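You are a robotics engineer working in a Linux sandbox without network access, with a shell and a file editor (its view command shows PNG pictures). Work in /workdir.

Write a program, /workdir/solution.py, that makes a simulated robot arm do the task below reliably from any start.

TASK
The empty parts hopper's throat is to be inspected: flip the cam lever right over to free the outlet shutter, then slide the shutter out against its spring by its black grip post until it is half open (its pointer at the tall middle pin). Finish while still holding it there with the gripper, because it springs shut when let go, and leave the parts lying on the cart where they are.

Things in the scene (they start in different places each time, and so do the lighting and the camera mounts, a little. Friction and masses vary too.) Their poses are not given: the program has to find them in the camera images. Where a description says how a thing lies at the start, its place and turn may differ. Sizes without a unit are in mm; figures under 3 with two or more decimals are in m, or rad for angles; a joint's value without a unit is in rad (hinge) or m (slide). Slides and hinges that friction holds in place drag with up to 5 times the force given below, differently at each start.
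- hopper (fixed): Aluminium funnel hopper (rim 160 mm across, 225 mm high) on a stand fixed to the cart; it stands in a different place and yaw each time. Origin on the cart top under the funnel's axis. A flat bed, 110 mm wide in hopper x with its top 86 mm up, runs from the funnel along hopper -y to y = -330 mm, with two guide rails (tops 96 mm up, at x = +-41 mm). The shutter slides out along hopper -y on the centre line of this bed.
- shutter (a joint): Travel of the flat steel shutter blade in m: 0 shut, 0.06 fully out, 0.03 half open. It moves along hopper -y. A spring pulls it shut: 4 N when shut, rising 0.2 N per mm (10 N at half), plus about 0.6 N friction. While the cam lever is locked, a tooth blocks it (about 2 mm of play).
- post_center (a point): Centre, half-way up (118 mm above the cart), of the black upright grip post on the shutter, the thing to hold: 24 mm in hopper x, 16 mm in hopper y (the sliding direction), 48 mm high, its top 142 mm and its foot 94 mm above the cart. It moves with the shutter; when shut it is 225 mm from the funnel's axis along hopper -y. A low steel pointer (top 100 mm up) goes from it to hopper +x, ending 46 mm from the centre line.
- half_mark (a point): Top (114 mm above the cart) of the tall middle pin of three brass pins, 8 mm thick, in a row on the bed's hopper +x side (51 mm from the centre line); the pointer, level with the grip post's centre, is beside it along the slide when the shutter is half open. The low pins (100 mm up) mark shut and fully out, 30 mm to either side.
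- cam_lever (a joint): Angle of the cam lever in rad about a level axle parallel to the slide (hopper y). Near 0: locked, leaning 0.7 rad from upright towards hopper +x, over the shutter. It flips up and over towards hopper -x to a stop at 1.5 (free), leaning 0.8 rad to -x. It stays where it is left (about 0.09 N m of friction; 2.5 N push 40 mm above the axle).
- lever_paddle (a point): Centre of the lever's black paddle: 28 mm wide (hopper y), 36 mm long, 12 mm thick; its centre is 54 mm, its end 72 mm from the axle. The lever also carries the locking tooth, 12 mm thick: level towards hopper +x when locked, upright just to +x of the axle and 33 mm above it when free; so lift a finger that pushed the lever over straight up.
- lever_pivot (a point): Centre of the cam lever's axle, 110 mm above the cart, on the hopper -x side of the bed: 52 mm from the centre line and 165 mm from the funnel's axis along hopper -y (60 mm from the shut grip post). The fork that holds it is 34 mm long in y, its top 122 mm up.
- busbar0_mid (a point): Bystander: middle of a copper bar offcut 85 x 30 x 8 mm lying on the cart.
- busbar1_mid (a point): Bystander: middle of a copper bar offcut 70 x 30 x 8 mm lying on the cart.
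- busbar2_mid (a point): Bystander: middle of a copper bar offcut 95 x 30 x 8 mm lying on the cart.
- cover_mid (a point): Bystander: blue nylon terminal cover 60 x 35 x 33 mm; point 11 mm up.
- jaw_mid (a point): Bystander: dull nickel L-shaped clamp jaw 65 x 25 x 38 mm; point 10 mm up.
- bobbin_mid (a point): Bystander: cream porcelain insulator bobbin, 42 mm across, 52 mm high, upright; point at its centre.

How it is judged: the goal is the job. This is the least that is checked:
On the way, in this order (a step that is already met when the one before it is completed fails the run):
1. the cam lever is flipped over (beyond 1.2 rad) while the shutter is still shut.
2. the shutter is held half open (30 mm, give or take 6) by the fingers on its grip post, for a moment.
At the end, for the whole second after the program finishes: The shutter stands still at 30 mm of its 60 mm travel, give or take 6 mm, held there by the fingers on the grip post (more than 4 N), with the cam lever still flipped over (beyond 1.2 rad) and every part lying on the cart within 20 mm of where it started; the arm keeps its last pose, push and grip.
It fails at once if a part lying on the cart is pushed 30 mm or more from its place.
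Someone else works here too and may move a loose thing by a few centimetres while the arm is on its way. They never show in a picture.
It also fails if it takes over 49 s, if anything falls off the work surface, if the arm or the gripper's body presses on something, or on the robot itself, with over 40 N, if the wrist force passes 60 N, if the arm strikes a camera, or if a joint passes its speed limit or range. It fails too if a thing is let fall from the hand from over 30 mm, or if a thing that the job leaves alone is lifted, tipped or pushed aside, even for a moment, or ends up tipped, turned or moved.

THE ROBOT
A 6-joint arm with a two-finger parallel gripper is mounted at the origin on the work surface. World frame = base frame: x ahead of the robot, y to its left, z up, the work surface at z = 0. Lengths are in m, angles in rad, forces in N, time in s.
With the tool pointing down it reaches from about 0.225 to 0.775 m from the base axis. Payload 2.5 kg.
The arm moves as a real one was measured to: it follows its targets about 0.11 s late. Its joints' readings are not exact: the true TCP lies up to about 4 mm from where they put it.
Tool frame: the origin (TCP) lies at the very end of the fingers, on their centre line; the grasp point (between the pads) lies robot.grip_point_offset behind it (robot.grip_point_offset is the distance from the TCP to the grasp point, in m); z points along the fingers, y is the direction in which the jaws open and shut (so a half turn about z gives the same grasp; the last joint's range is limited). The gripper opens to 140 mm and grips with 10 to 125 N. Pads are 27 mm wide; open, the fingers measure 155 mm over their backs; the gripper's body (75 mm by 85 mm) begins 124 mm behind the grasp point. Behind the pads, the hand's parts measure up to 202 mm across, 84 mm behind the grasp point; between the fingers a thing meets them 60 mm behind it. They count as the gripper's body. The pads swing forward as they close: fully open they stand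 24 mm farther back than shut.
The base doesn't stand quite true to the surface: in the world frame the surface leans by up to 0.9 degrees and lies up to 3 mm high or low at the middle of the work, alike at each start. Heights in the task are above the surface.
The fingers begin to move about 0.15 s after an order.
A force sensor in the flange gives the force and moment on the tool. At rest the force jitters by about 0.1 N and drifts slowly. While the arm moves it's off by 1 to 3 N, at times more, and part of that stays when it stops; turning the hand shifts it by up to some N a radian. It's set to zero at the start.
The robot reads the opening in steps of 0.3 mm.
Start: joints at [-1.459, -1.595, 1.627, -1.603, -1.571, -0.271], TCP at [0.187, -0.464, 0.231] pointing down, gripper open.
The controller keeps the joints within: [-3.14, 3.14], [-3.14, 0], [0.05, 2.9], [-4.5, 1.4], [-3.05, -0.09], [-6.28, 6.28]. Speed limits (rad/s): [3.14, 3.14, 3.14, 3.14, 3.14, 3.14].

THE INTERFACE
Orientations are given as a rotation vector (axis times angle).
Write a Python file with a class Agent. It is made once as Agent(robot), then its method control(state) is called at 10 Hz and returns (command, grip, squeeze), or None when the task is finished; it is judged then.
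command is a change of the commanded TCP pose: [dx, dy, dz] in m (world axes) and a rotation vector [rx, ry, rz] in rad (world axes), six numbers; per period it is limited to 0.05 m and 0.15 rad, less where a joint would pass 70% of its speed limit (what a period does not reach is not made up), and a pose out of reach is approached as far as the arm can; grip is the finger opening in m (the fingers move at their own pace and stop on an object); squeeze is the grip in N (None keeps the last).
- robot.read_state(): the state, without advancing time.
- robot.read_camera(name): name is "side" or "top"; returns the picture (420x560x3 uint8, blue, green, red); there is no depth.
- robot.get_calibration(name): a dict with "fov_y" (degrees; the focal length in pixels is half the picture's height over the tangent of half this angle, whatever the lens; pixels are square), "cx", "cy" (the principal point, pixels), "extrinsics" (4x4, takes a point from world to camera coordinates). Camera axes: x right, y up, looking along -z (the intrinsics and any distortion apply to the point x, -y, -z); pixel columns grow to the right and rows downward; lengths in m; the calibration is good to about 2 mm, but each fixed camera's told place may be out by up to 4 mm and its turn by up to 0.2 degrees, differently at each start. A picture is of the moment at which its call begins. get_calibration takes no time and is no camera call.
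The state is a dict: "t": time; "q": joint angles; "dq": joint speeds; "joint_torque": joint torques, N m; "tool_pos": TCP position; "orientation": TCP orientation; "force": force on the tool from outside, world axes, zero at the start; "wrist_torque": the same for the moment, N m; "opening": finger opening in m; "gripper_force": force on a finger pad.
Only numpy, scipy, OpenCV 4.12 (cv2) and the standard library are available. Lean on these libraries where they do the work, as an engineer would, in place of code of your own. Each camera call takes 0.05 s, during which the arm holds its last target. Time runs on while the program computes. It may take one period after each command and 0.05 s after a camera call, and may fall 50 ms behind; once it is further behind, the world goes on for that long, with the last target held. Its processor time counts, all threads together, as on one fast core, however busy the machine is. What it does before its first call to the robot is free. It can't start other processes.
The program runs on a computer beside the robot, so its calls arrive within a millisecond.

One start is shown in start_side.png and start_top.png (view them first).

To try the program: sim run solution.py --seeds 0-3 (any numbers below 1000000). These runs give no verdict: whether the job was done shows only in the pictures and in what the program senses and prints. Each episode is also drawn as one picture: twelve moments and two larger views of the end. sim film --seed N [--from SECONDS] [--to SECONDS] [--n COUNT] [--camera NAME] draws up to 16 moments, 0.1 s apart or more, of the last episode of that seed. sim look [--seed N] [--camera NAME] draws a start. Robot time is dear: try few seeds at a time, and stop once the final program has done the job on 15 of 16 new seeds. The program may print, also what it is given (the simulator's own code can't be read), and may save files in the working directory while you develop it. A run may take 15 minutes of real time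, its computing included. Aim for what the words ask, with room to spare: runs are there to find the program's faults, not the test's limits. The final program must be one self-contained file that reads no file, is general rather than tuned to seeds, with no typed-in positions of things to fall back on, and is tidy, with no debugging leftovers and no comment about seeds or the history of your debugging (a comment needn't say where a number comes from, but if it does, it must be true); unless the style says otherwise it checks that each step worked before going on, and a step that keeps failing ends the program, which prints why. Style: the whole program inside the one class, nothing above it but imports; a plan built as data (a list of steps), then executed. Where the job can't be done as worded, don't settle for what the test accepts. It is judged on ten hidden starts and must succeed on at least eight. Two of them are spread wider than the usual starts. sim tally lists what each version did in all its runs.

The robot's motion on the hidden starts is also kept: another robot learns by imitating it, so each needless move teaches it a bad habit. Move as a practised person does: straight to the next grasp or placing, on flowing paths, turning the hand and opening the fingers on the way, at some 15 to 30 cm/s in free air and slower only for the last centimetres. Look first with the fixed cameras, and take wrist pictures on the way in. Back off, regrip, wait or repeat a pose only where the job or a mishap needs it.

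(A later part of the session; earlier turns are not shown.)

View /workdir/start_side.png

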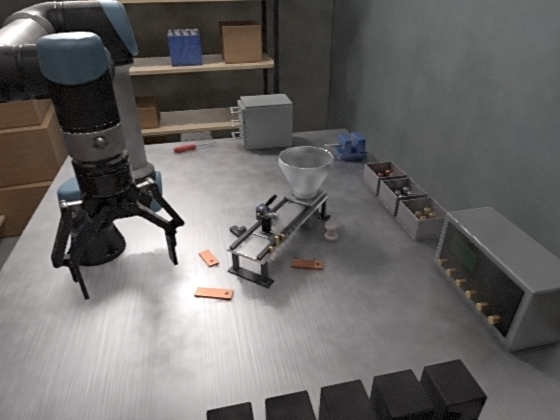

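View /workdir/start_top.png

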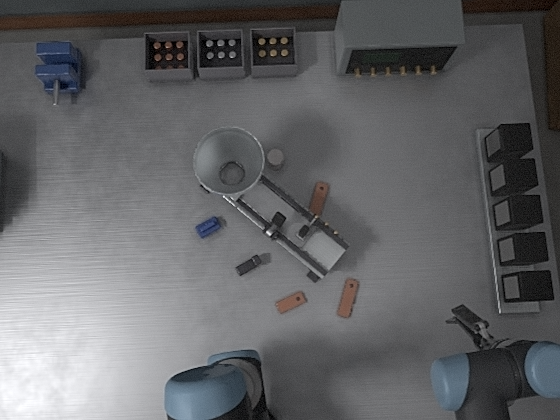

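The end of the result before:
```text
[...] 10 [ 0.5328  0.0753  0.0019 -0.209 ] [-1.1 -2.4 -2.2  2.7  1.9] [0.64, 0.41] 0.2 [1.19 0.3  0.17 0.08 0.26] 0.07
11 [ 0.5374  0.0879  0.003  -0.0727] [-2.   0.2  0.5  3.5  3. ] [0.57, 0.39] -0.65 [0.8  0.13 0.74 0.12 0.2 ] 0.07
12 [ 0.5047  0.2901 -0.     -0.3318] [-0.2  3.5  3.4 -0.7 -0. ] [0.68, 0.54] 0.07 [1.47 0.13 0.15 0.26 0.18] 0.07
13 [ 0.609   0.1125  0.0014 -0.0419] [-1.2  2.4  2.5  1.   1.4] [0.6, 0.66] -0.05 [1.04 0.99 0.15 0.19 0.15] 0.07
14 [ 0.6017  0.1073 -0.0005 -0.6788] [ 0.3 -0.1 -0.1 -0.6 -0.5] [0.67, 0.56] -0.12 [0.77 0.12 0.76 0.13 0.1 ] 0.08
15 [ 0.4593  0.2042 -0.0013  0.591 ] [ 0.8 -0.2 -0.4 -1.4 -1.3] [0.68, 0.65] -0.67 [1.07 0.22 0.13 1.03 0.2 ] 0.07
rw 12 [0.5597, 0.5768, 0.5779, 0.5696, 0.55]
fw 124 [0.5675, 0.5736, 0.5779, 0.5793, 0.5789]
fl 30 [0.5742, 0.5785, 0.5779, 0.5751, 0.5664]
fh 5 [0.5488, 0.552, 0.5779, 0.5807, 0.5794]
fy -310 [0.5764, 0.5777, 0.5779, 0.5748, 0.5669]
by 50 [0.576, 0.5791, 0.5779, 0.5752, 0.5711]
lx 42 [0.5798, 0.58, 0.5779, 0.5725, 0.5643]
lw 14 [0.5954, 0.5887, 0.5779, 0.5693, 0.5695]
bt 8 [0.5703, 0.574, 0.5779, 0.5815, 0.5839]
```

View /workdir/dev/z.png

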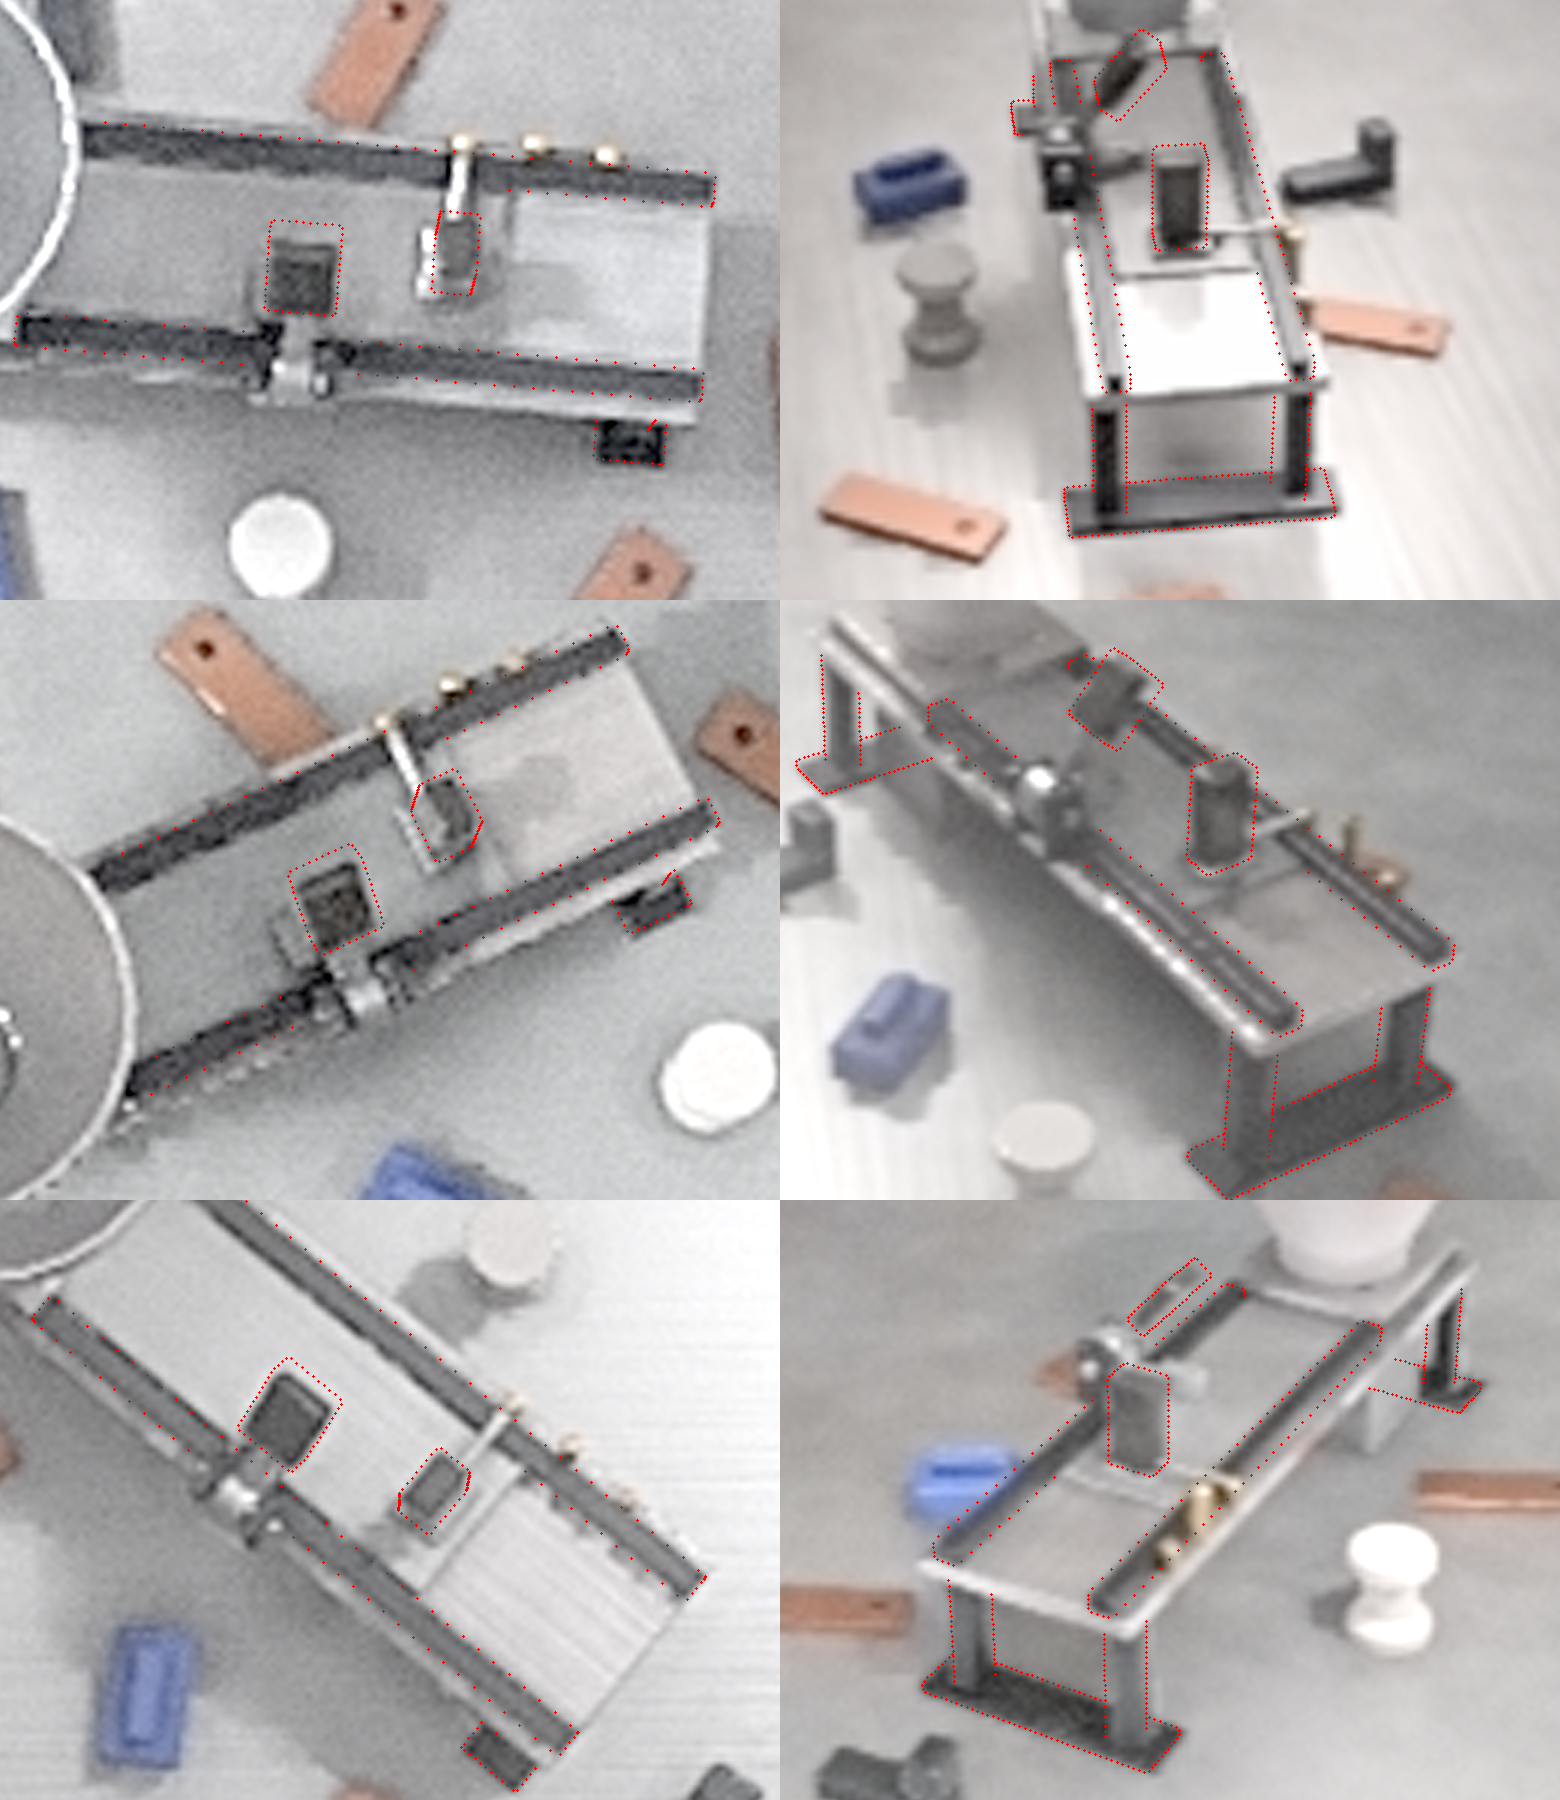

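```bash
cd /workdir; cat > solution.py <<'E'
import itertools

import cv2
import numpy as np
from scipy.interpolate import BSpline
from scipy.optimize import least_squares, minimize
from scipy.spatial.transform import Rotation


class Agent:
    """Flips the hopper's cam lever over, then holds the shutter half open by its grip post.

    The hopper is found by fitting its outline to both fixed cameras. The hand points down
    with its jaws across the bed throughout: the shut fingers push the lever until they feel
    its stop, then pinch the post from the sides, which leaves the shutter shut until the pull.

    Each step is a generator that yields one command per period and returns None if it worked,
    or else what went wrong. Lengths are in m, and in the hopper frame unless noted.
    """

    PERIOD = 0.1
    ATTEMPTS = 3

    RIM_RADIUS, RIM_HEIGHT = 0.080, 0.225
    PIVOT = np.array([-0.052, -0.165, 0.110])
    LEAN_LOCKED, LEAN_FREE = 0.7, 0.8
    PADDLE_THICKNESS = 0.012
    POST = np.array([0.0, -0.225, 0.118])
    POST_WIDTH = 0.024
    HALF_OPEN = 0.030

    FINGER_THICKNESS = 0.010
    CLEAR_HEIGHT = 0.20    # the fingertips pass over the lever and the post
    PUSH_HEIGHT = 0.154    # they stay on the paddle and above the locking tooth
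    GRIP_HEIGHT = 0.114    # they stay above the pointer
    READY_OPENING = 0.06
    LIGHT_GRIP, FIRM_GRIP = 15.0, 70.0
    BUMP_FORCE = 25.0
    ACCELERATION = 0.6

    def __init__(self, robot):
        self.robot = robot
        self.state = None
        self.hopper = None      # x, y, z, yaw in the world
        self.position = None    # commanded TCP position in the world
        self.rotation = None    # commanded TCP orientation
        self.speed = 0.0
        self.opening = None
        self.squeeze = self.LIGHT_GRIP
        self.grasp = None       # commanded TCP position at which the shut post was gripped
        self.commands = self.execute(self.make_plan())

    def control(self, state):
        self.state = state
        if self.position is None:
            self.position = np.array(state["tool_pos"])
            self.rotation = Rotation.from_rotvec(state["orientation"])
            self.opening = state["opening"]
        return next(self.commands, None)

    # ------------------------------------------------------------------ plan

    def make_plan(self):
        """The steps: a name, an action, its arguments, and the step to resume at if it fails.

        Paths are spline control points (x, y, z, speed in m/s).
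        """
        lever_y, post_y = self.PIVOT[1], self.POST[1]
        stop_x = (self.PIVOT[0] - (self.PUSH_HEIGHT - self.PIVOT[2]) * np.tan(self.LEAN_FREE)
                  + self.PADDLE_THICKNESS / 2 / np.cos(self.LEAN_FREE) + self.FINGER_THICKNESS)
        to_lever = [(0.028, lever_y - 0.04, self.CLEAR_HEIGHT + 0.03, 0.28),
                    (0.030, lever_y, self.CLEAR_HEIGHT, 0.16),
                    (0.030, lever_y, self.PUSH_HEIGHT - 0.010, 0.08),
                    (0.015, lever_y, self.PUSH_HEIGHT - 0.010, 0.07)]
        over_the_top = [(-0.005, lever_y, self.PUSH_HEIGHT - 0.008, 0.08),
                        (-0.025, lever_y, self.PUSH_HEIGHT, 0.10),
                        (stop_x + 0.025, lever_y, self.PUSH_HEIGHT, 0.08),
                        (stop_x + 0.012, lever_y, self.PUSH_HEIGHT, 0.025)]
        to_post = [(0.0, post_y, self.CLEAR_HEIGHT - 0.01, 0.16),
                   (0.0, post_y, self.CLEAR_HEIGHT - 0.03, 0.14),
                   (0.0, post_y, self.GRIP_HEIGHT + 0.02, 0.10),
                   (0.0, post_y, self.GRIP_HEIGHT, 0.0)]
        steps = [("find the hopper", self.find_hopper, (), "find the hopper"),
                 ("reach the lever", self.reach_lever, (to_lever,), "reach the lever"),
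                 ("flip the lever", self.flip_lever, (over_the_top, stop_x), "reach the lever"),
                 ("reach the post", self.reach_post, (to_post,), "reach the post"),
                 ("grip the post", self.grip_post, (), "reach the post"),
                 ("slide the shutter", self.slide_shutter, (self.HALF_OPEN,), "reach the lever")]
        return steps

    def execute(self, plan):
        names = [step[0] for step in plan]
        failures = dict.fromkeys(names, 0)
        index = 0
        while index < len(plan):
            name, action, arguments, resume_at = plan[index]
            fault = yield from action(*arguments)
            if fault is None:
                index += 1
                continue
            failures[name] += 1
            print(f"Could not {name}: {fault}.")
            yield from self.back_off()
            if failures[name] == self.ATTEMPTS:
                print(f"Giving up: '{name}' failed {self.ATTEMPTS} times.")
                return
            index = names.index(resume_at)
        print("The lever is over and the shutter is held half open.")

    # ----------------------------------------------------------------- steps

    def find_hopper(self):
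        self.hopper, fault = self.locate_hopper()
        if fault:
            yield self.command()
        return fault

    def reach_lever(self, path):
        """Come down beside the paddle, shutting the fingers and turning the jaws across the bed."""
        jaws = self.rotation.apply([0, 1, 0])
        heading = np.arctan2(jaws[1], jaws[0])
        heading += (self.hopper[3] - heading + np.pi / 2) % np.pi - np.pi / 2
        rotation = Rotation.from_euler("xz", [np.pi, heading + np.pi / 2])
        self.opening, self.squeeze = 0.0, self.FIRM_GRIP
        fault = yield from self.follow(path, rotation)
        if not fault and self.state["opening"] > 0.005:
            return "the fingers did not shut"
        return fault

    def flip_lever(self, path, stop_x):
        """Push the paddle over the top, then slowly on until the lever's stop is felt."""
        fault = yield from self.follow(path)
        if fault:
            return fault
        normal = np.array([np.cos(self.LEAN_FREE), 0, np.sin(self.LEAN_FREE)])
        drag = self.force() @ normal
        while self.force() @ normal < drag + 8.0:
            if self.target()[0] < stop_x - 0.018:
                return "its stop was not felt"
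            yield self.move_to(self.target() - (0.02 * self.PERIOD, 0, 0))
        return None

    def reach_post(self, path):
        """Lift straight off the lever, and open the fingers on the way over and down to the post."""
        x, y, _ = self.target()
        lift = [(x, y, self.CLEAR_HEIGHT - 0.025, 0.14), (x, y, self.CLEAR_HEIGHT - 0.01, 0.16)]
        fault = yield from self.follow(lift + path, opening=self.READY_OPENING, limit=40)
        if not fault and self.state["opening"] < self.READY_OPENING - 0.01:
            return "the fingers did not open"
        return fault

    def grip_post(self):
        """Shut lightly while giving way sideways, so the hand centres on the post; then grip firmly."""
        self.opening, self.squeeze = 0.0, self.LIGHT_GRIP
        yield self.command()
        unloaded = self.force()
        for _ in range(20):
            sideways = (self.force() - unloaded)[0]
            if self.state["opening"] < self.POST_WIDTH - 0.006:
                return "the fingers shut on nothing"
            if self.state["opening"] < self.POST_WIDTH + 0.003 and abs(sideways) < 5.0:
                self.squeeze = self.FIRM_GRIP
                if self.state["gripper_force"] > self.FIRM_GRIP / 2:
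                    self.grasp = self.target()
                    return None
            give = np.clip(1e-4 * (sideways - np.clip(sideways, -2, 2)), -0.002, 0.002)
            yield self.move_to(self.target() + (give, 0, 0))
        return "the fingers did not settle on it"

    def slide_shutter(self, travel):
        """Draw the post out along the bed, and check that the spring is pulling on the fingers."""
        unloaded = self.force()
        x, y, z = self.grasp
        fault = yield from self.follow([(x, y - travel / 2, z, 0.05), (x, y - travel, z, 0.0)])
        if fault:
            return fault
        for _ in range(3):
            yield self.command()
        pull = (self.force() - unloaded)[1]
        if abs(self.state["opening"] - self.POST_WIDTH) > 0.005 or pull < 4.0:
            return f"the post slipped out (spring pull {pull:.1f} N)"
        return None

    def back_off(self):
        """After a failed step: ease the shutter shut, let go and rise clear."""
        if self.hopper is None:
            return
        self.speed = 0.0
        if self.grasp is not None:
            yield from self.follow([(*self.grasp, 0.0)], limit=np.inf)
            self.grasp = None
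        if self.state["opening"] > 0.005 or self.target()[2] < self.GRIP_HEIGHT + 0.01:
            self.opening = max(self.state["opening"], self.READY_OPENING)
            for _ in range(5):
                yield self.command()
        x, y, z = self.target()
        yield from self.follow([(x, y, max(z + 0.01, self.CLEAR_HEIGHT), 0.0)], limit=np.inf)

    # ---------------------------------------------------------------- motion

    def hopper_axes(self):
        return Rotation.from_rotvec([0, 0, self.hopper[3]])

    def target(self):
        """The commanded TCP position in the hopper frame."""
        return self.hopper_axes().inv().apply(self.position - self.hopper[:3])

    def force(self):
        """The force on the tool along the hopper's axes."""
        return self.hopper_axes().inv().apply(self.state["force"])

    def command(self, shift=(0, 0, 0), turn=(0, 0, 0)):
        return np.concatenate([shift, turn]).astype(float), self.opening, self.squeeze

    def move_to(self, point, turn=(0, 0, 0)):
        shift = self.to_world(self.hopper, point) - self.position
        self.position = self.position + shift
        self.rotation = Rotation.from_rotvec(turn) * self.rotation
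        self.speed = np.linalg.norm(shift) / self.PERIOD
        return self.command(shift, turn)

    def follow(self, path, rotation=None, opening=None, limit=BUMP_FORCE):
        """Run along a spline from the present target, stopping at a bump.

        The hand turns to `rotation` on the way, and opens to `opening` once it is under way.
        """
        points = self.timed_points(path)
        turn = np.zeros(3) if rotation is None else (rotation * self.rotation.inv()).as_rotvec()
        progress = np.minimum(np.linspace(0, 1.3, len(points) + 1), 1)
        shares = np.diff(1 - np.cos(np.pi * progress)) / 2
        for tick, (point, share) in enumerate(zip(points, shares)):
            if opening is not None and tick == 2:
                self.opening = opening
            yield self.move_to(point, share * turn)
            force = np.linalg.norm(self.state["force"])
            if force > limit:
                return f"the hand met {force:.0f} N"
        return None

    def timed_points(self, path):
        """One point per period along the path's spline, within its speeds and the acceleration."""
        controls = np.array([(*self.target(), 0.0), *path])
        final_speed = controls[-1, 3]
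        controls[0, 3] = max(controls[1, 3], 0.08)
        controls[-1, 3] = final_speed or controls[-2, 3]
        degree = min(3, len(controls) - 1)
        knots = np.pad(np.linspace(0, 1, len(controls) - degree + 1), degree, mode="edge")
        curve = BSpline(knots, controls, degree)(np.linspace(0, 1, 300))
        lengths = np.linalg.norm(np.diff(curve[:, :3], axis=0), axis=1) + 1e-9
        along = np.append(0, np.cumsum(lengths))
        speeds = np.minimum.reduce([curve[:, 3],
                                    np.sqrt(self.speed ** 2 + 2 * self.ACCELERATION * along),
                                    np.sqrt(final_speed ** 2 + self.ACCELERATION * (along[-1] - along))])
        times = np.append(0, np.cumsum(2 * lengths / (speeds[1:] + speeds[:-1])))
        ticks = np.linspace(0, times[-1], int(np.ceil(times[-1] / self.PERIOD)) + 1)[1:]
        return np.column_stack([np.interp(ticks, times, curve[:, axis]) for axis in range(3)])

    # ---------------------------------------------------------------- vision

    def locate_hopper(self):
        """The hopper's pose from both cameras and None, or None and the reason it was not found."""
        top, side = self.take_view("top"), self.take_view("side")
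        pose = self.rail_pose(top, self.rim_candidates(top))
        top_pixel, pose[3], top_quality = self.fit_view(top, pose, reach=4)
        pose, _ = self.triangulate(pose, [(top, top_pixel)])
        side_pixel, _, side_quality = self.fit_view(side, pose, reach=6)
        if top_quality < 0.3:
            return None, "its outline does not match the top picture"
        if side_quality < 0.25:
            return pose, None
        pose, miss = self.triangulate(pose, [(top, top_pixel), (side, side_pixel)])
        if miss > 0.012:
            return None, "the cameras disagree on its place"
        return pose, None

    def take_view(self, name):
        """One camera's log-brightness picture, its gradient and its geometry."""
        picture = self.robot.read_camera(name)
        calibration = self.robot.get_calibration(name)
        extrinsics = np.asarray(calibration["extrinsics"])
        grey = cv2.cvtColor(picture, cv2.COLOR_BGR2GRAY).astype(np.float32)
        shade = np.log(cv2.GaussianBlur(grey, (0, 0), 0.7) + 10)
        gradient = np.dstack([cv2.Scharr(shade, -1, 1, 0), cv2.Scharr(shade, -1, 0, 1)]) / 32
        return {"shade": shade,
                "gradient": gradient,
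                "extrinsics": extrinsics,
                "eye": np.linalg.inv(extrinsics)[:3, 3],
                "centre": np.array([calibration["cx"], calibration["cy"]]),
                "focal": len(picture) / 2 / np.tan(np.radians(calibration["fov_y"]) / 2)}

    def rim_candidates(self, view, count=12):
        """The places in front of the robot that look most like the funnel's rim from above."""
        cell = 0.0025
        xs, ys = np.arange(0.1, 1.0, cell), np.arange(-0.65, 0.65, cell)
        grid = np.stack(np.meshgrid(xs, ys, [self.RIM_HEIGHT], indexing="ij"), -1)[:, :, 0]
        flat = self.sample(view["shade"], self.project(view, grid))
        slope = (cv2.Sobel(flat, -1, 1, 0) + 1j * cv2.Sobel(flat, -1, 0, 1)) / 8
        direction = slope ** 2 / (np.abs(slope) ** 2 + 0.02 ** 2)  # squared to ignore the edge's sign
        rows, columns = np.mgrid[-37:38, -37:38]
        ring = np.exp(-0.5 * (np.hypot(rows, columns) - self.RIM_RADIUS / cell) ** 2
                      + 2j * np.arctan2(rows, columns))
        match = (cv2.filter2D(direction.real.copy(), -1, ring.real.copy())
                 + cv2.filter2D(direction.imag.copy(), -1, ring.imag.copy()))
        places = []
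        for _ in range(count):
            column, row = cv2.minMaxLoc(match)[3]
            places.append((xs[row], ys[column]))
            cv2.circle(match, (column, row), 10, 0, -1)
        return places

    def rail_pose(self, view, places):
        """A rough pose: the rim place and yaw from which two dark rails run most clearly."""
        across = [-0.041, 0.041, -0.028, 0.028, -0.054, 0.054]  # on, inside and outside the rails
        strips = np.array(list(itertools.product(across, np.arange(-0.32, -0.10, 0.01), [0.096])))
        yaws = np.radians(np.arange(-180, 180, 0.75))
        turned = np.array([self.to_world((0, 0, 0, yaw), strips) for yaw in yaws])
        found = []
        for x, y in places:
            shade = self.sample(view["shade"], self.project(view, turned + (x, y, 0)))
            shade = np.median(shade.reshape(len(yaws), 3, 2, -1), axis=3)
            contrasts = shade[:, 1:] - shade[:, :1]
            score = contrasts.min(axis=(1, 2)) + contrasts.mean(axis=(1, 2))
            found.append((score.max(), x, y, yaws[score.argmax()]))
        _, x, y, yaw = max(found)
        return np.array([x, y, 0.0, yaw])

    def fit_view(self, view, pose, reach):
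        """Lay the hopper's outline on the picture, searching `reach` pixels around a pose.

        Returns the pixel of the grip post's centre, the yaw, and the fit's quality (1 at best).
        """
        points, normals = self.outline(view, pose)
        post = self.to_world(pose, self.POST)
        radians_per_pixel = 0.02

        def pixels_at(turn):
            turned = np.append(post, pose[3] + radians_per_pixel * turn)
            return self.project(view, self.to_world(turned, points - self.POST))

        def quality(pixels):
            brightening = np.sum(self.sample(view["gradient"], pixels) * normals, axis=2)
            return np.tanh(brightening / 0.2).mean(axis=1)

        shifts = np.array(list(itertools.product(range(-reach, reach + 1), repeat=2)))
        start = np.append(shifts[quality(pixels_at(0) + shifts[:, None]).argmax()], 0.0)
        fit = minimize(lambda p: -quality((pixels_at(p[2]) + p[:2])[None])[0], start, method="Nelder-Mead",
                       options={"initial_simplex": start + 0.7 * np.eye(4, 3), "xatol": 0.03, "fatol": 1e-3})
        return self.project(view, post) + fit.x[:2], pose[3] + radians_per_pixel * fit.x[2], -fit.fun

    def triangulate(self, pose, sightings):
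        """The pose that best suits the post's sightings and its known height, and the largest miss."""
        def misses(point):
            sideways = [(self.project(view, point) - pixel) * np.linalg.norm(point - view["eye"]) / view["focal"]
                        for view, pixel in sightings]
            return np.append(sideways, point[2] - self.POST[2])

        fit = least_squares(misses, self.to_world(pose, self.POST))
        origin = self.to_world(np.append(fit.x, pose[3]), -self.POST)
        return np.append(origin, pose[3]), np.abs(fit.fun).max()

    def hopper_boxes(self):
        """The hopper as boxes: (centre, half size, axes, whether it is a dark part)."""
        def box(centre_mm, size_mm, dark=True, axes=np.eye(3)):
            return np.array(centre_mm) / 1000, np.array(size_mm) / 2000, axes, dark

        lever = Rotation.from_rotvec([0, self.LEAN_LOCKED, 0]).as_matrix()
        boxes = [box(1000 * self.POST, (24, 16, 48)),
                 box(1000 * self.PIVOT + 54 * lever[:, 2], (12, 28, 36), axes=lever),  # paddle
                 box((-52, -165, 105), (28, 36, 38), dark=False),                      # lever fork
                 box((0, -134, 82), (110, 392, 8), dark=False),                        # bed
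                 box((0, -100, 89), (70, 290, 6), dark=False),                         # shutter blade
                 box((0, 0, 98), (100, 100, 6), dark=False)]                           # funnel flange
        boxes += [box((x, -190, 91), (11, 280, 10)) for x in (-41, 41)]                # rails
        boxes += [box((0, y, 3), (126, 30, 6)) for y in (50, -310)]                    # feet
        boxes += [box((x, y, 42), (12, 12, 72)) for x in (-41, 41) for y in (50, -310)]  # legs
        return boxes

    def outline(self, view, pose):
        """Visible points on the dark parts' outlines, and their outward normals in the picture."""
        eye = Rotation.from_rotvec([0, 0, -pose[3]]).apply(view["eye"] - pose[:3])
        boxes = self.hopper_boxes()
        points, tangents, spines = [], [], []
        for centre, half, axes, _ in (box for box in boxes if box[3]):
            local_eye = (eye - centre) @ axes
            for a, sign_b, sign_c in itertools.product(range(3), (-1, 1), (-1, 1)):
                b, c = (a + 1) % 3, (a + 2) % 3
                if (sign_b * local_eye[b] > half[b]) == (sign_c * local_eye[c] > half[c]):
                    continue  # an outline edge has just one of its two faces towards the camera
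                count = int(np.ceil(half[a] / (0.004 if half[a] > 0.1 else 0.0015)))
                spine = centre + np.outer(((2 * np.arange(count) + 1) / count - 1) * half[a], axes[:, a])
                points.append(spine + sign_b * half[b] * axes[:, b] + sign_c * half[c] * axes[:, c])
                tangents.append(np.tile(axes[:, a], (count, 1)))
                spines.append(spine)
        points, tangents, spines = map(np.vstack, (points, tangents, spines))

        seen = self.in_sight(points, eye, boxes)
        here, ahead, inside = (self.project(view, self.to_world(pose, p[seen]))
                               for p in (points, points + 0.001 * tangents, spines))
        normals = (ahead - here)[:, ::-1] * (1, -1)
        normals *= np.sign(np.sum(normals * (here - inside), axis=1, keepdims=True))
        return points[seen], normals / (np.linalg.norm(normals, axis=1, keepdims=True) + 1e-12)

    def in_sight(self, points, eye, boxes):
        """Which points are hidden from the eye by neither a box nor the funnel."""
        rays = eye - points
        seen = np.ones(len(points), bool)
        for centre, half, axes, _ in boxes:
            faces = np.multiply.outer((-1, 1), half - 2e-4)[:, None]
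            hits = (faces - (points - centre) @ axes) / (rays @ axes)
            enter, leave = hits.min(axis=0).max(axis=1), hits.max(axis=0).min(axis=1)
            seen &= (enter > leave) | (leave < 0)
        for height, radius in np.linspace((0.11, 0.035), (self.RIM_HEIGHT, self.RIM_RADIUS + 0.005), 8):
            crossing = points + rays * ((height - points[:, 2]) / rays[:, 2])[:, None]
            seen &= np.hypot(crossing[:, 0], crossing[:, 1]) > radius
        return seen

    @staticmethod
    def to_world(pose, points):
        c, s = np.cos(pose[3]), np.sin(pose[3])
        return points @ np.array([[c, s, 0], [-s, c, 0], [0, 0, 1]]) + pose[:3]

    @staticmethod
    def project(view, points):
        local = points @ view["extrinsics"][:3, :3].T + view["extrinsics"][:3, 3]
        return view["centre"] + view["focal"] * local[..., :2] / local[..., 2:] * (-1, 1)

    @staticmethod
    def sample(image, pixels):
        return cv2.remap(image, pixels.astype(np.float32), None, cv2.INTER_LINEAR,
                         borderMode=cv2.BORDER_REPLICATE)
E
cat > dev/tail.py <<'E'

import pickle, os, time
_Base=Agent
class Agent(_Base):
    def __init__(s,r):
        super().__init__(r); s.log=[]; s.views={}
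    def take_view(s,n):
        v=super().take_view(n); s.views[n]=v; return v
    def control(s,st):
        out=super().control(st)
        if s.hopper is not None:
            g=s.commands.gi_yieldfrom
            s.log.append((st['t'],g.__name__ if g else '-',s.target(),s.hopper_axes().inv().apply(st['tool_pos']-s.hopper[:3]),s.force(),st['opening'],st['gripper_force'],np.abs(st['dq']).max()))
        if out is None:
            end={n:(s.robot.read_camera(n),s.robot.get_calibration(n)) for n in('top','side')}
            fn='/workdir/logs/%d_%d.pkl'%(time.time(),os.getpid())
            pickle.dump(dict(log=s.log,hopper=s.hopper,end=end,views=s.views),open(fn,'wb'));print(fn,s.hopper.round(3))
        return out
E
cat > dev/show.py <<'E'
import pickle,sys,numpy as np
d=pickle.load(open(sys.argv[1],'rb'));t0=float(sys.argv[2]) if len(sys.argv)>2 else 0
for t,n,c,p,f,o,g,dq in d['log']:
    if t>=t0:print('%.2f %-13s cmd %6.1f %6.1f %6.1f act %6.1f %6.1f %6.1f F %5.1f %5.1f %5.1f o %5.1f g %4.1f dq %.2f'%(t,n,*c*1e3,*p*1e3,*f,o*1e3,g,dq))
E
mkdir -p logs; cat solution.py dev/tail.py > dev/logged.py; sim run dev/logged.py --seeds 0-0; python3 dev/show.py logs/*.pkl; ls pics
```

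```text
seed 0: ran (10.3 s, 0.1 s of it while the program computed)
  peaks (forces smoothed over 0.04 s; joint_speed as a share of its limit): {'wrist_N': 26.63, 'joint_speed': 0.33}
  printed:
    The lever is over and the shutter is held half open.
    /workdir/logs/1799222318_2459.pkl [ 0.608  0.075  0.    -0.283]
seed 0 drawn, picture: /workdir/pics/film_17_0.png
1 run
0.00 reach_lever   cmd -250.9 -630.6  230.9 act -253.9 -635.2  230.9 F   0.0   0.0   0.0 o 140.0 g  0.0 dq 0.00
0.30 reach_lever   cmd -247.3 -625.2  230.9 act -253.3 -634.3  230.9 F  -0.7  -1.2   0.3 o 140.0 g  0.0 dq 0.08
0.40 reach_lever   cmd -239.2 -612.9  230.9 act -250.7 -630.4  230.9 F  -0.6  -0.7   0.2 o 130.2 g  0.0 dq 0.17
0.50 reach_lever   cmd -228.0 -595.7  230.8 act -246.4 -623.8  230.8 F  -0.6  -1.1  -0.4 o 105.1 g  0.0 dq 0.33
0.60 reach_lever   cmd -213.8 -573.9  230.7 act -238.5 -611.9  230.8 F  -1.0  -1.4  -0.5 o  80.0 g  0.0 dq 0.51
0.70 reach_lever   cmd -198.7 -550.7  230.5 act -227.2 -595.0  230.7 F  -1.5  -1.2  -0.4 o  55.3 g  0.0 dq 0.68
0.80 reach_lever   cmd -183.6 -527.6  230.3 act -213.4 -573.9  230.6 F  -0.8  -0.1  -0.8 o  30.2 g  0.0 dq 0.81
0.90 reach_lever   cmd -168.6 -504.5  230.1 act -198.5 -551.2  230.5 F  -0.1  -0.7  -0.6 o   5.1 g  0.0 dq 0.89
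1.00 reach_lever   cmd -153.7 -481.4  229.8 act -183.5 -528.1  230.4 F   0.5   0.2  -1.2 o   0.0 g  0.0 dq 0.95
1.10 reach_lever   cmd -138.9 -458.4  229.4 act -168.5 -505.0  230.1 F   0.7  -0.1  -0.7 o   0.0 g  0.0 dq 0.99
1.20 reach_lever   cmd -124.2 -435.5  229.0 act -153.6 -481.9  229.8 F   1.8   1.4  -0.9 o   0.0 g  0.0 dq 1.02
1.30 reach_lever   cmd -109.6 -412.7  228.5 act -138.8 -459.0  229.4 F  -0.3  -0.9  -0.4 o   0.0 g  0.0 dq 1.04
1.40 reach_lever   cmd  -95.1 -390.0  227.9 act -124.1 -436.1  229.0 F   0.8   1.8  -1.0 o   0.0 g  0.0 dq 1.04
1.50 reach_lever   cmd  -80.8 -367.5  227.2 act -109.5 -413.3  228.5 F   1.4   1.2  -0.3 o   0.0 g  0.0 dq 1.03
1.60 reach_lever   cmd  -66.7 -345.2  226.4 act  -95.0 -390.6  228.0 F   1.6   1.2  -0.4 o   0.0 g  0.0 dq 1.01
1.70 reach_lever   cmd  -52.8 -323.1  225.4 act  -80.8 -368.1  227.3 F   1.8  -0.8  -0.3 o   0.0 g  0.0 dq 0.97
1.80 reach_lever   cmd  -39.3 -301.2  224.2 act  -66.7 -345.8  226.4 F   1.6  -0.5  -0.5 o   0.0 g  0.0 dq 0.93
1.90 reach_lever   cmd  -26.0 -279.7  222.8 act  -52.8 -323.7  225.5 F   3.2  -0.8  -0.1 o   0.0 g  0.0 dq 0.87
2.00 reach_lever   cmd  -13.2 -258.5  221.0 act  -39.3 -301.9  224.3 F   2.4  -0.9  -0.3 o   0.0 g  0.0 dq 0.80
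2.10 reach_lever   cmd   -1.0 -237.8  218.8 act  -26.1 -280.3  222.9 F   2.3  -0.9   0.4 o   0.0 g  0.0 dq 0.73
2.20 reach_lever   cmd   10.5 -217.8  215.8 act  -13.3 -259.2  221.1 F   1.3  -1.2   0.0 o   0.0 g  0.0 dq 0.65
2.30 reach_lever   cmd   20.8 -198.6  211.2 act   -1.1 -238.5  218.8 F   2.3   0.4   0.6 o   0.0 g  0.0 dq 0.56
2.40 reach_lever   cmd   28.2 -181.7  202.9 act   10.3 -218.4  215.6 F   3.0  -0.6  -0.9 o   0.0 g  0.0 dq 0.46
2.50 reach_lever   cmd   29.6 -172.8  188.3 act   20.3 -199.5  210.6 F   3.0  -1.0  -0.3 o   0.0 g  0.0 dq 0.36
2.60 reach_lever   cmd   29.5 -168.7  174.6 act   27.1 -183.7  201.6 F   3.5  -0.7   0.3 o   0.0 g  0.0 dq 0.27
2.70 reach_lever   cmd   28.5 -166.6  163.0 act   29.2 -174.1  188.5 F   2.9   0.3  -1.0 o   0.0 g  0.0 dq 0.33
2.80 reach_lever   cmd   26.1 -165.5  153.5 act   29.3 -169.3  175.1 F   4.0  -0.5  -1.0 o   0.0 g  0.0 dq 0.31
2.90 reach_lever   cmd   21.7 -165.1  146.5 act   28.2 -166.9  163.5 F   4.2  -0.8   0.1 o   0.0 g  0.0 dq 0.27
3.00 reach_lever   cmd   15.0 -165.0  144.0 act   25.6 -165.6  154.0 F   3.5  -1.7  -0.3 o   0.0 g  0.0 dq 0.26
3.10 flip_lever    cmd    7.6 -165.0  144.9 act   21.1 -165.2  147.4 F   4.1   0.2  -0.5 o   0.0 g  0.0 dq 0.25
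3.20 flip_lever    cmd    0.0 -165.0  146.1 act   14.7 -165.0  144.7 F   3.3  -1.4  -0.6 o   0.0 g  0.0 dq 0.21
3.30 flip_lever    cmd   -7.6 -165.0  147.7 act    7.6 -165.0  145.0 F   3.3  -0.9  -0.7 o   0.0 g  0.0 dq 0.19
3.40 flip_lever    cmd  -15.5 -165.0  149.5 act    0.1 -165.0  146.2 F   6.0  -1.1   1.2 o  -0.0 g  2.1 dq 0.18
3.50 flip_lever    cmd  -23.6 -165.0  151.4 act   -5.4 -165.1  149.4 F  17.2   1.2  16.0 o  -0.0 g  7.2 dq 0.20
3.60 flip_lever    cmd  -32.0 -165.0  152.7 act  -14.5 -165.1  150.5 F   6.5  -1.0   2.3 o  -0.0 g  2.0 dq 0.19
3.70 flip_lever    cmd  -40.2 -165.0  153.4 act  -23.0 -165.1  151.8 F   5.9  -0.9   2.4 o  -0.0 g  1.3 dq 0.20
3.80 flip_lever    cmd  -47.8 -165.0  153.8 act  -31.4 -165.0  152.9 F   5.7  -1.2   2.1 o  -0.0 g  1.0 dq 0.20
3.90 flip_lever    cmd  -54.4 -165.0  153.9 act  -39.6 -165.0  153.6 F   5.3  -1.2   0.6 o  -0.0 g  0.8 dq 0.19
4.00 flip_lever    cmd  -59.8 -165.0  154.0 act  -47.0 -165.0  154.1 F   4.3  -0.2   1.1 o  -0.0 g  1.2 dq 0.17
4.10 flip_lever    cmd  -63.8 -165.0  154.0 act  -53.8 -165.0  154.1 F   5.7  -1.0  -1.7 o  -0.0 g  1.0 dq 0.15
4.20 flip_lever    cmd  -66.7 -165.0  154.0 act  -59.2 -165.0  154.1 F   5.7  -0.6  -0.7 o  -0.0 g  0.9 dq 0.11
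4.30 flip_lever    cmd  -68.7 -165.0  154.0 act  -63.2 -165.0  154.1 F   6.0  -0.7  -1.2 o  -0.0 g  0.8 dq 0.08
4.40 flip_lever    cmd  -70.7 -165.0  154.0 act  -66.1 -165.0  154.2 F   4.6  -0.9  -1.2 o  -0.0 g  0.8 dq 0.06
4.50 flip_lever    cmd  -72.7 -165.0  154.0 act  -68.4 -165.0  154.1 F   5.7  -0.8  -0.7 o  -0.0 g  0.8 dq 0.05
4.60 flip_lever    cmd  -74.7 -165.0  154.0 act  -70.4 -165.0  154.1 F   5.5  -0.5  -0.5 o  -0.0 g  0.7 dq 0.05
4.70 flip_lever    cmd  -76.7 -165.0  154.0 act  -72.4 -165.0  154.1 F   4.8  -0.8  -0.2 o  -0.0 g  0.7 dq 0.05
4.80 flip_lever    cmd  -78.7 -165.0  154.0 act  -74.4 -165.0  154.1 F   5.0  -0.8  -0.9 o  -0.0 g  0.7 dq 0.05
4.90 flip_lever    cmd  -80.7 -165.0  154.0 act  -76.4 -165.0  154.1 F   5.3  -0.7  -0.6 o  -0.0 g  0.7 dq 0.05
5.00 flip_lever    cmd  -82.7 -165.0  154.0 act  -78.4 -165.0  154.1 F   4.9  -0.9  -0.6 o  -0.0 g  0.7 dq 0.05
5.10 flip_lever    cmd  -84.7 -165.0  154.0 act  -80.4 -165.0  154.1 F   4.6  -1.0  -0.7 o  -0.0 g  0.6 dq 0.05
5.20 flip_lever    cmd  -86.7 -165.0  154.0 act  -82.4 -165.0  154.1 F   4.6  -1.6  -0.3 o  -0.0 g  0.6 dq 0.05
5.30 flip_lever    cmd  -88.7 -165.0  154.0 act  -84.4 -165.0  154.1 F   5.3  -0.7  -0.4 o  -0.0 g  0.6 dq 0.05
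5.40 flip_lever    cmd  -90.7 -165.0  154.0 act  -86.4 -165.0  154.1 F   4.5  -0.4  -0.6 o  -0.0 g  0.6 dq 0.05
5.50 flip_lever    cmd  -92.7 -165.0  154.0 act  -87.8 -165.0  154.4 F  11.3  -1.1  -0.3 o  -0.0 g  2.9 dq 0.05
5.60 reach_post    cmd  -92.7 -165.0  159.0 act  -89.0 -165.1  154.8 F  17.4  -0.9   0.1 o  -0.0 g  5.0 dq 0.05
5.70 reach_post    cmd  -92.2 -165.3  169.9 act  -90.3 -165.1  156.0 F  16.4  -1.0  -0.5 o  -0.0 g  4.6 dq 0.11
5.80 reach_post    cmd  -86.7 -168.9  182.2 act  -92.3 -165.1  160.4 F   2.9  -0.4  -1.7 o  -0.0 g  0.0 dq 0.25
5.90 reach_post    cmd  -74.5 -176.8  186.8 act  -91.2 -165.9  170.2 F   2.7  -1.8   0.0 o  -0.0 g  0.0 dq 0.32
6.00 reach_post    cmd  -61.5 -185.2  188.5 act  -85.0 -169.7  180.8 F   3.0   1.2   0.9 o   9.8 g  0.0 dq 0.36
6.10 reach_post    cmd  -48.2 -193.8  189.1 act  -74.1 -176.8  186.3 F   2.5   0.7   0.4 o  34.9 g  0.0 dq 0.34
6.20 reach_post    cmd  -35.0 -202.4  188.9 act  -61.4 -185.1  188.4 F   3.1  -0.7   0.5 o  58.6 g  0.0 dq 0.32
6.30 reach_post    cmd  -21.8 -210.9  187.7 act  -48.3 -193.6  189.0 F   2.0  -1.4   0.1 o  60.0 g  0.0 dq 0.31
6.40 reach_post    cmd   -8.9 -219.2  184.7 act  -35.0 -202.2  188.8 F   2.6  -0.9  -0.6 o  60.0 g  0.0 dq 0.31
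6.50 reach_post    cmd   -0.5 -224.7  174.6 act  -21.9 -210.7  187.5 F   1.7  -1.3  -0.2 o  60.0 g  0.0 dq 0.31
6.60 reach_post    cmd    0.0 -225.0  161.0 act   -9.8 -218.5  183.4 F   3.2  -1.7   0.8 o  60.0 g  0.0 dq 0.26
6.70 reach_post    cmd    0.0 -225.0  148.7 act   -2.2 -223.6  173.8 F   5.2  -0.5   0.8 o  60.0 g  0.0 dq 0.28
6.80 reach_post    cmd    0.0 -225.0  137.5 act   -0.3 -224.9  161.3 F   2.4  -1.1  -0.3 o  60.0 g  0.0 dq 0.31
6.90 reach_post    cmd    0.0 -225.0  127.4 act    0.0 -225.0  149.1 F   2.6  -1.1   2.1 o  60.0 g  0.0 dq 0.29
7.00 reach_post    cmd    0.0 -225.0  120.0 act    0.0 -225.0  137.9 F   2.7  -0.5  -0.3 o  60.0 g  0.0 dq 0.27
7.10 reach_post    cmd    0.0 -225.0  115.5 act   -0.0 -225.0  128.0 F   2.7   0.0   0.4 o  60.0 g  0.0 dq 0.22
7.20 reach_post    cmd    0.0 -225.0  114.0 act   -0.1 -225.0  120.6 F   2.9   0.1  -0.5 o  60.0 g  0.0 dq 0.15
7.30 grip_post     cmd    0.0 -225.0  114.0 act   -0.1 -225.0  116.2 F   3.6  -1.0  -0.7 o  60.0 g  0.0 dq 0.08
7.40 grip_post     cmd    0.0 -225.0  114.0 act   -0.1 -225.0  114.3 F   3.4  -1.1  -0.1 o  60.0 g  0.0 dq 0.02
7.50 grip_post     cmd    0.0 -225.0  114.0 act   -0.0 -225.0  114.0 F   3.7  -1.3  -0.3 o  50.2 g  0.0 dq 0.00
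7.60 grip_post     cmd   -2.0 -225.0  114.0 act   -0.4 -225.0  113.9 F -27.7  -2.1  18.9 o  25.8 g 14.9 dq 0.18
7.70 grip_post     cmd   -3.6 -225.0  114.0 act   -2.0 -225.0  114.0 F -14.4  -0.5  12.2 o  23.7 g 14.2 dq 0.03
7.80 grip_post     cmd   -3.8 -225.0  114.0 act   -2.6 -225.0  114.1 F  -1.2   0.2   3.7 o  23.4 g 14.4 dq 0.04
7.90 slide_shutter cmd   -3.8 -227.9  114.0 act   -2.9 -225.0  114.5 F   6.9   0.1   2.1 o  21.0 g 74.2 dq 0.02
8.00 slide_shutter cmd   -3.8 -234.1  114.0 act   -3.0 -225.2  114.4 F   9.6   4.8   1.7 o  21.0 g 74.1 dq 0.03
8.10 slide_shutter cmd   -3.8 -239.8  114.0 act   -3.1 -227.9  114.4 F   9.9   6.3   2.1 o  21.0 g 74.1 dq 0.08
8.20 slide_shutter cmd   -3.8 -245.0  114.0 act   -3.1 -233.2  114.4 F   8.8   6.1   2.5 o  21.0 g 74.1 dq 0.10
8.30 slide_shutter cmd   -3.8 -249.8  114.0 act   -3.1 -238.7  114.4 F   9.3   6.9   2.8 o  21.0 g 74.1 dq 0.10
8.40 slide_shutter cmd   -3.8 -253.7  114.0 act   -3.1 -243.7  114.4 F   8.6   7.8   3.2 o  21.0 g 74.1 dq 0.09
8.50 slide_shutter cmd   -3.8 -255.0  114.0 act   -3.1 -248.3  114.4 F   9.3   9.4   2.9 o  21.0 g 74.2 dq 0.08
8.60 slide_shutter cmd   -3.8 -255.0  114.0 act   -3.1 -251.8  114.4 F   9.1   9.1   2.8 o  21.0 g 74.2 dq 0.04
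8.70 slide_shutter cmd   -3.8 -255.0  114.0 act   -3.1 -253.3  114.4 F   8.9   9.5   3.1 o  21.0 g 74.2 dq 0.01
8.80 slide_shutter cmd   -3.8 -255.0  114.0 act   -3.1 -253.6  114.4 F   9.1   9.8   3.0 o  21.0 g 74.2 dq 0.00
8.90 -             cmd   -3.8 -255.0  114.0 act   -3.1 -253.6  114.4 F   8.7   9.8   2.8 o  21.0 g 74.2 dq 0.00
film_17_0.png
look_1.png
```

View /workdir/pics/film_17_0.png

```bash
cd /workdir; sim film --seed 0 --from 3.1 --to 6.1 --n 16
```

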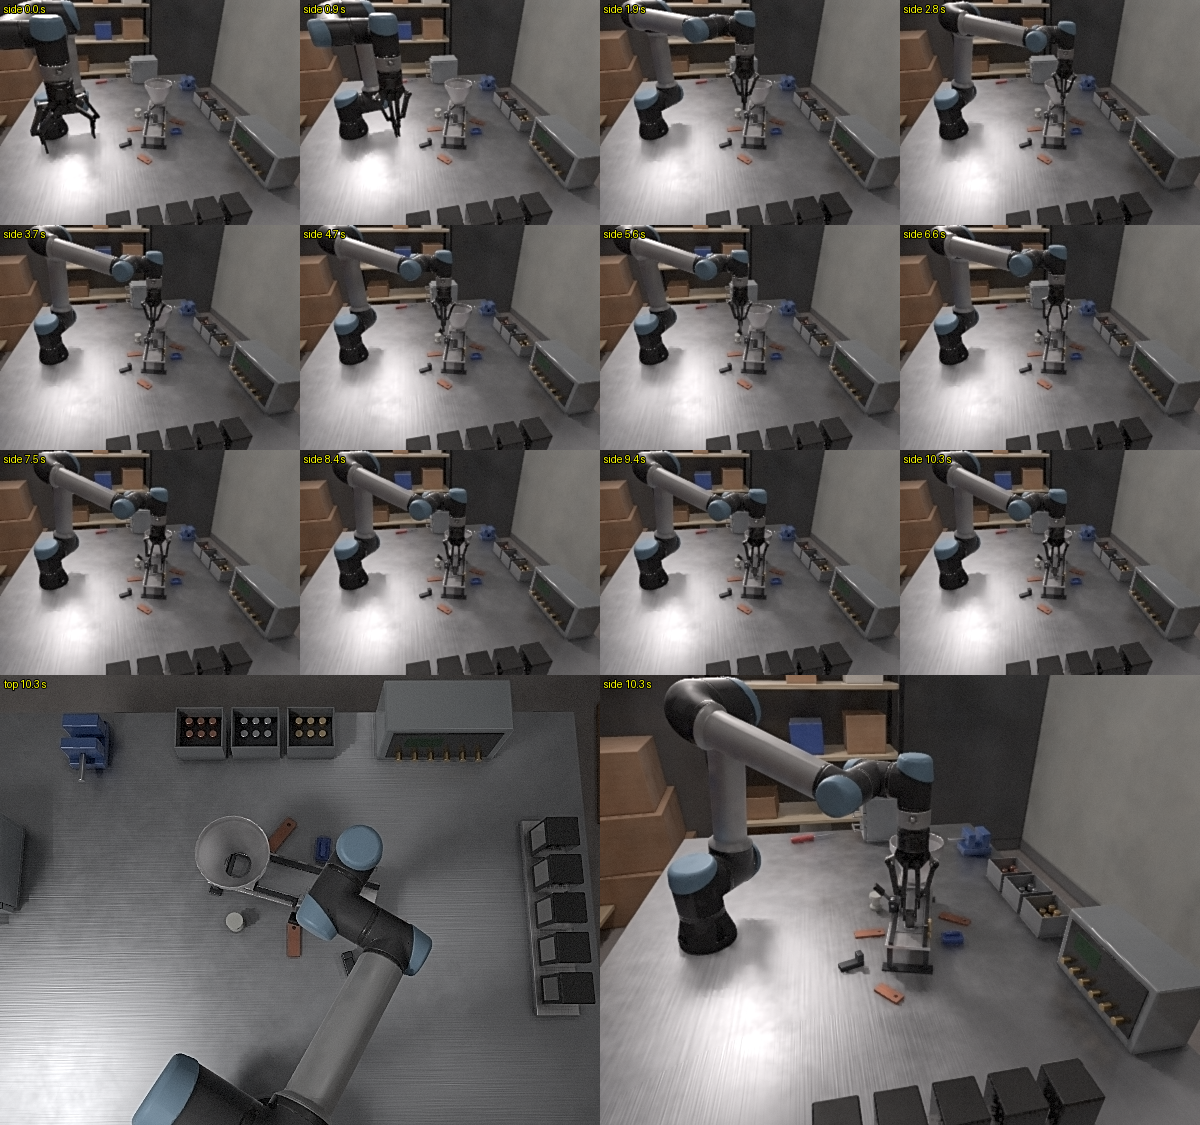

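```text
picture: /workdir/pics/part_0_0.png
```

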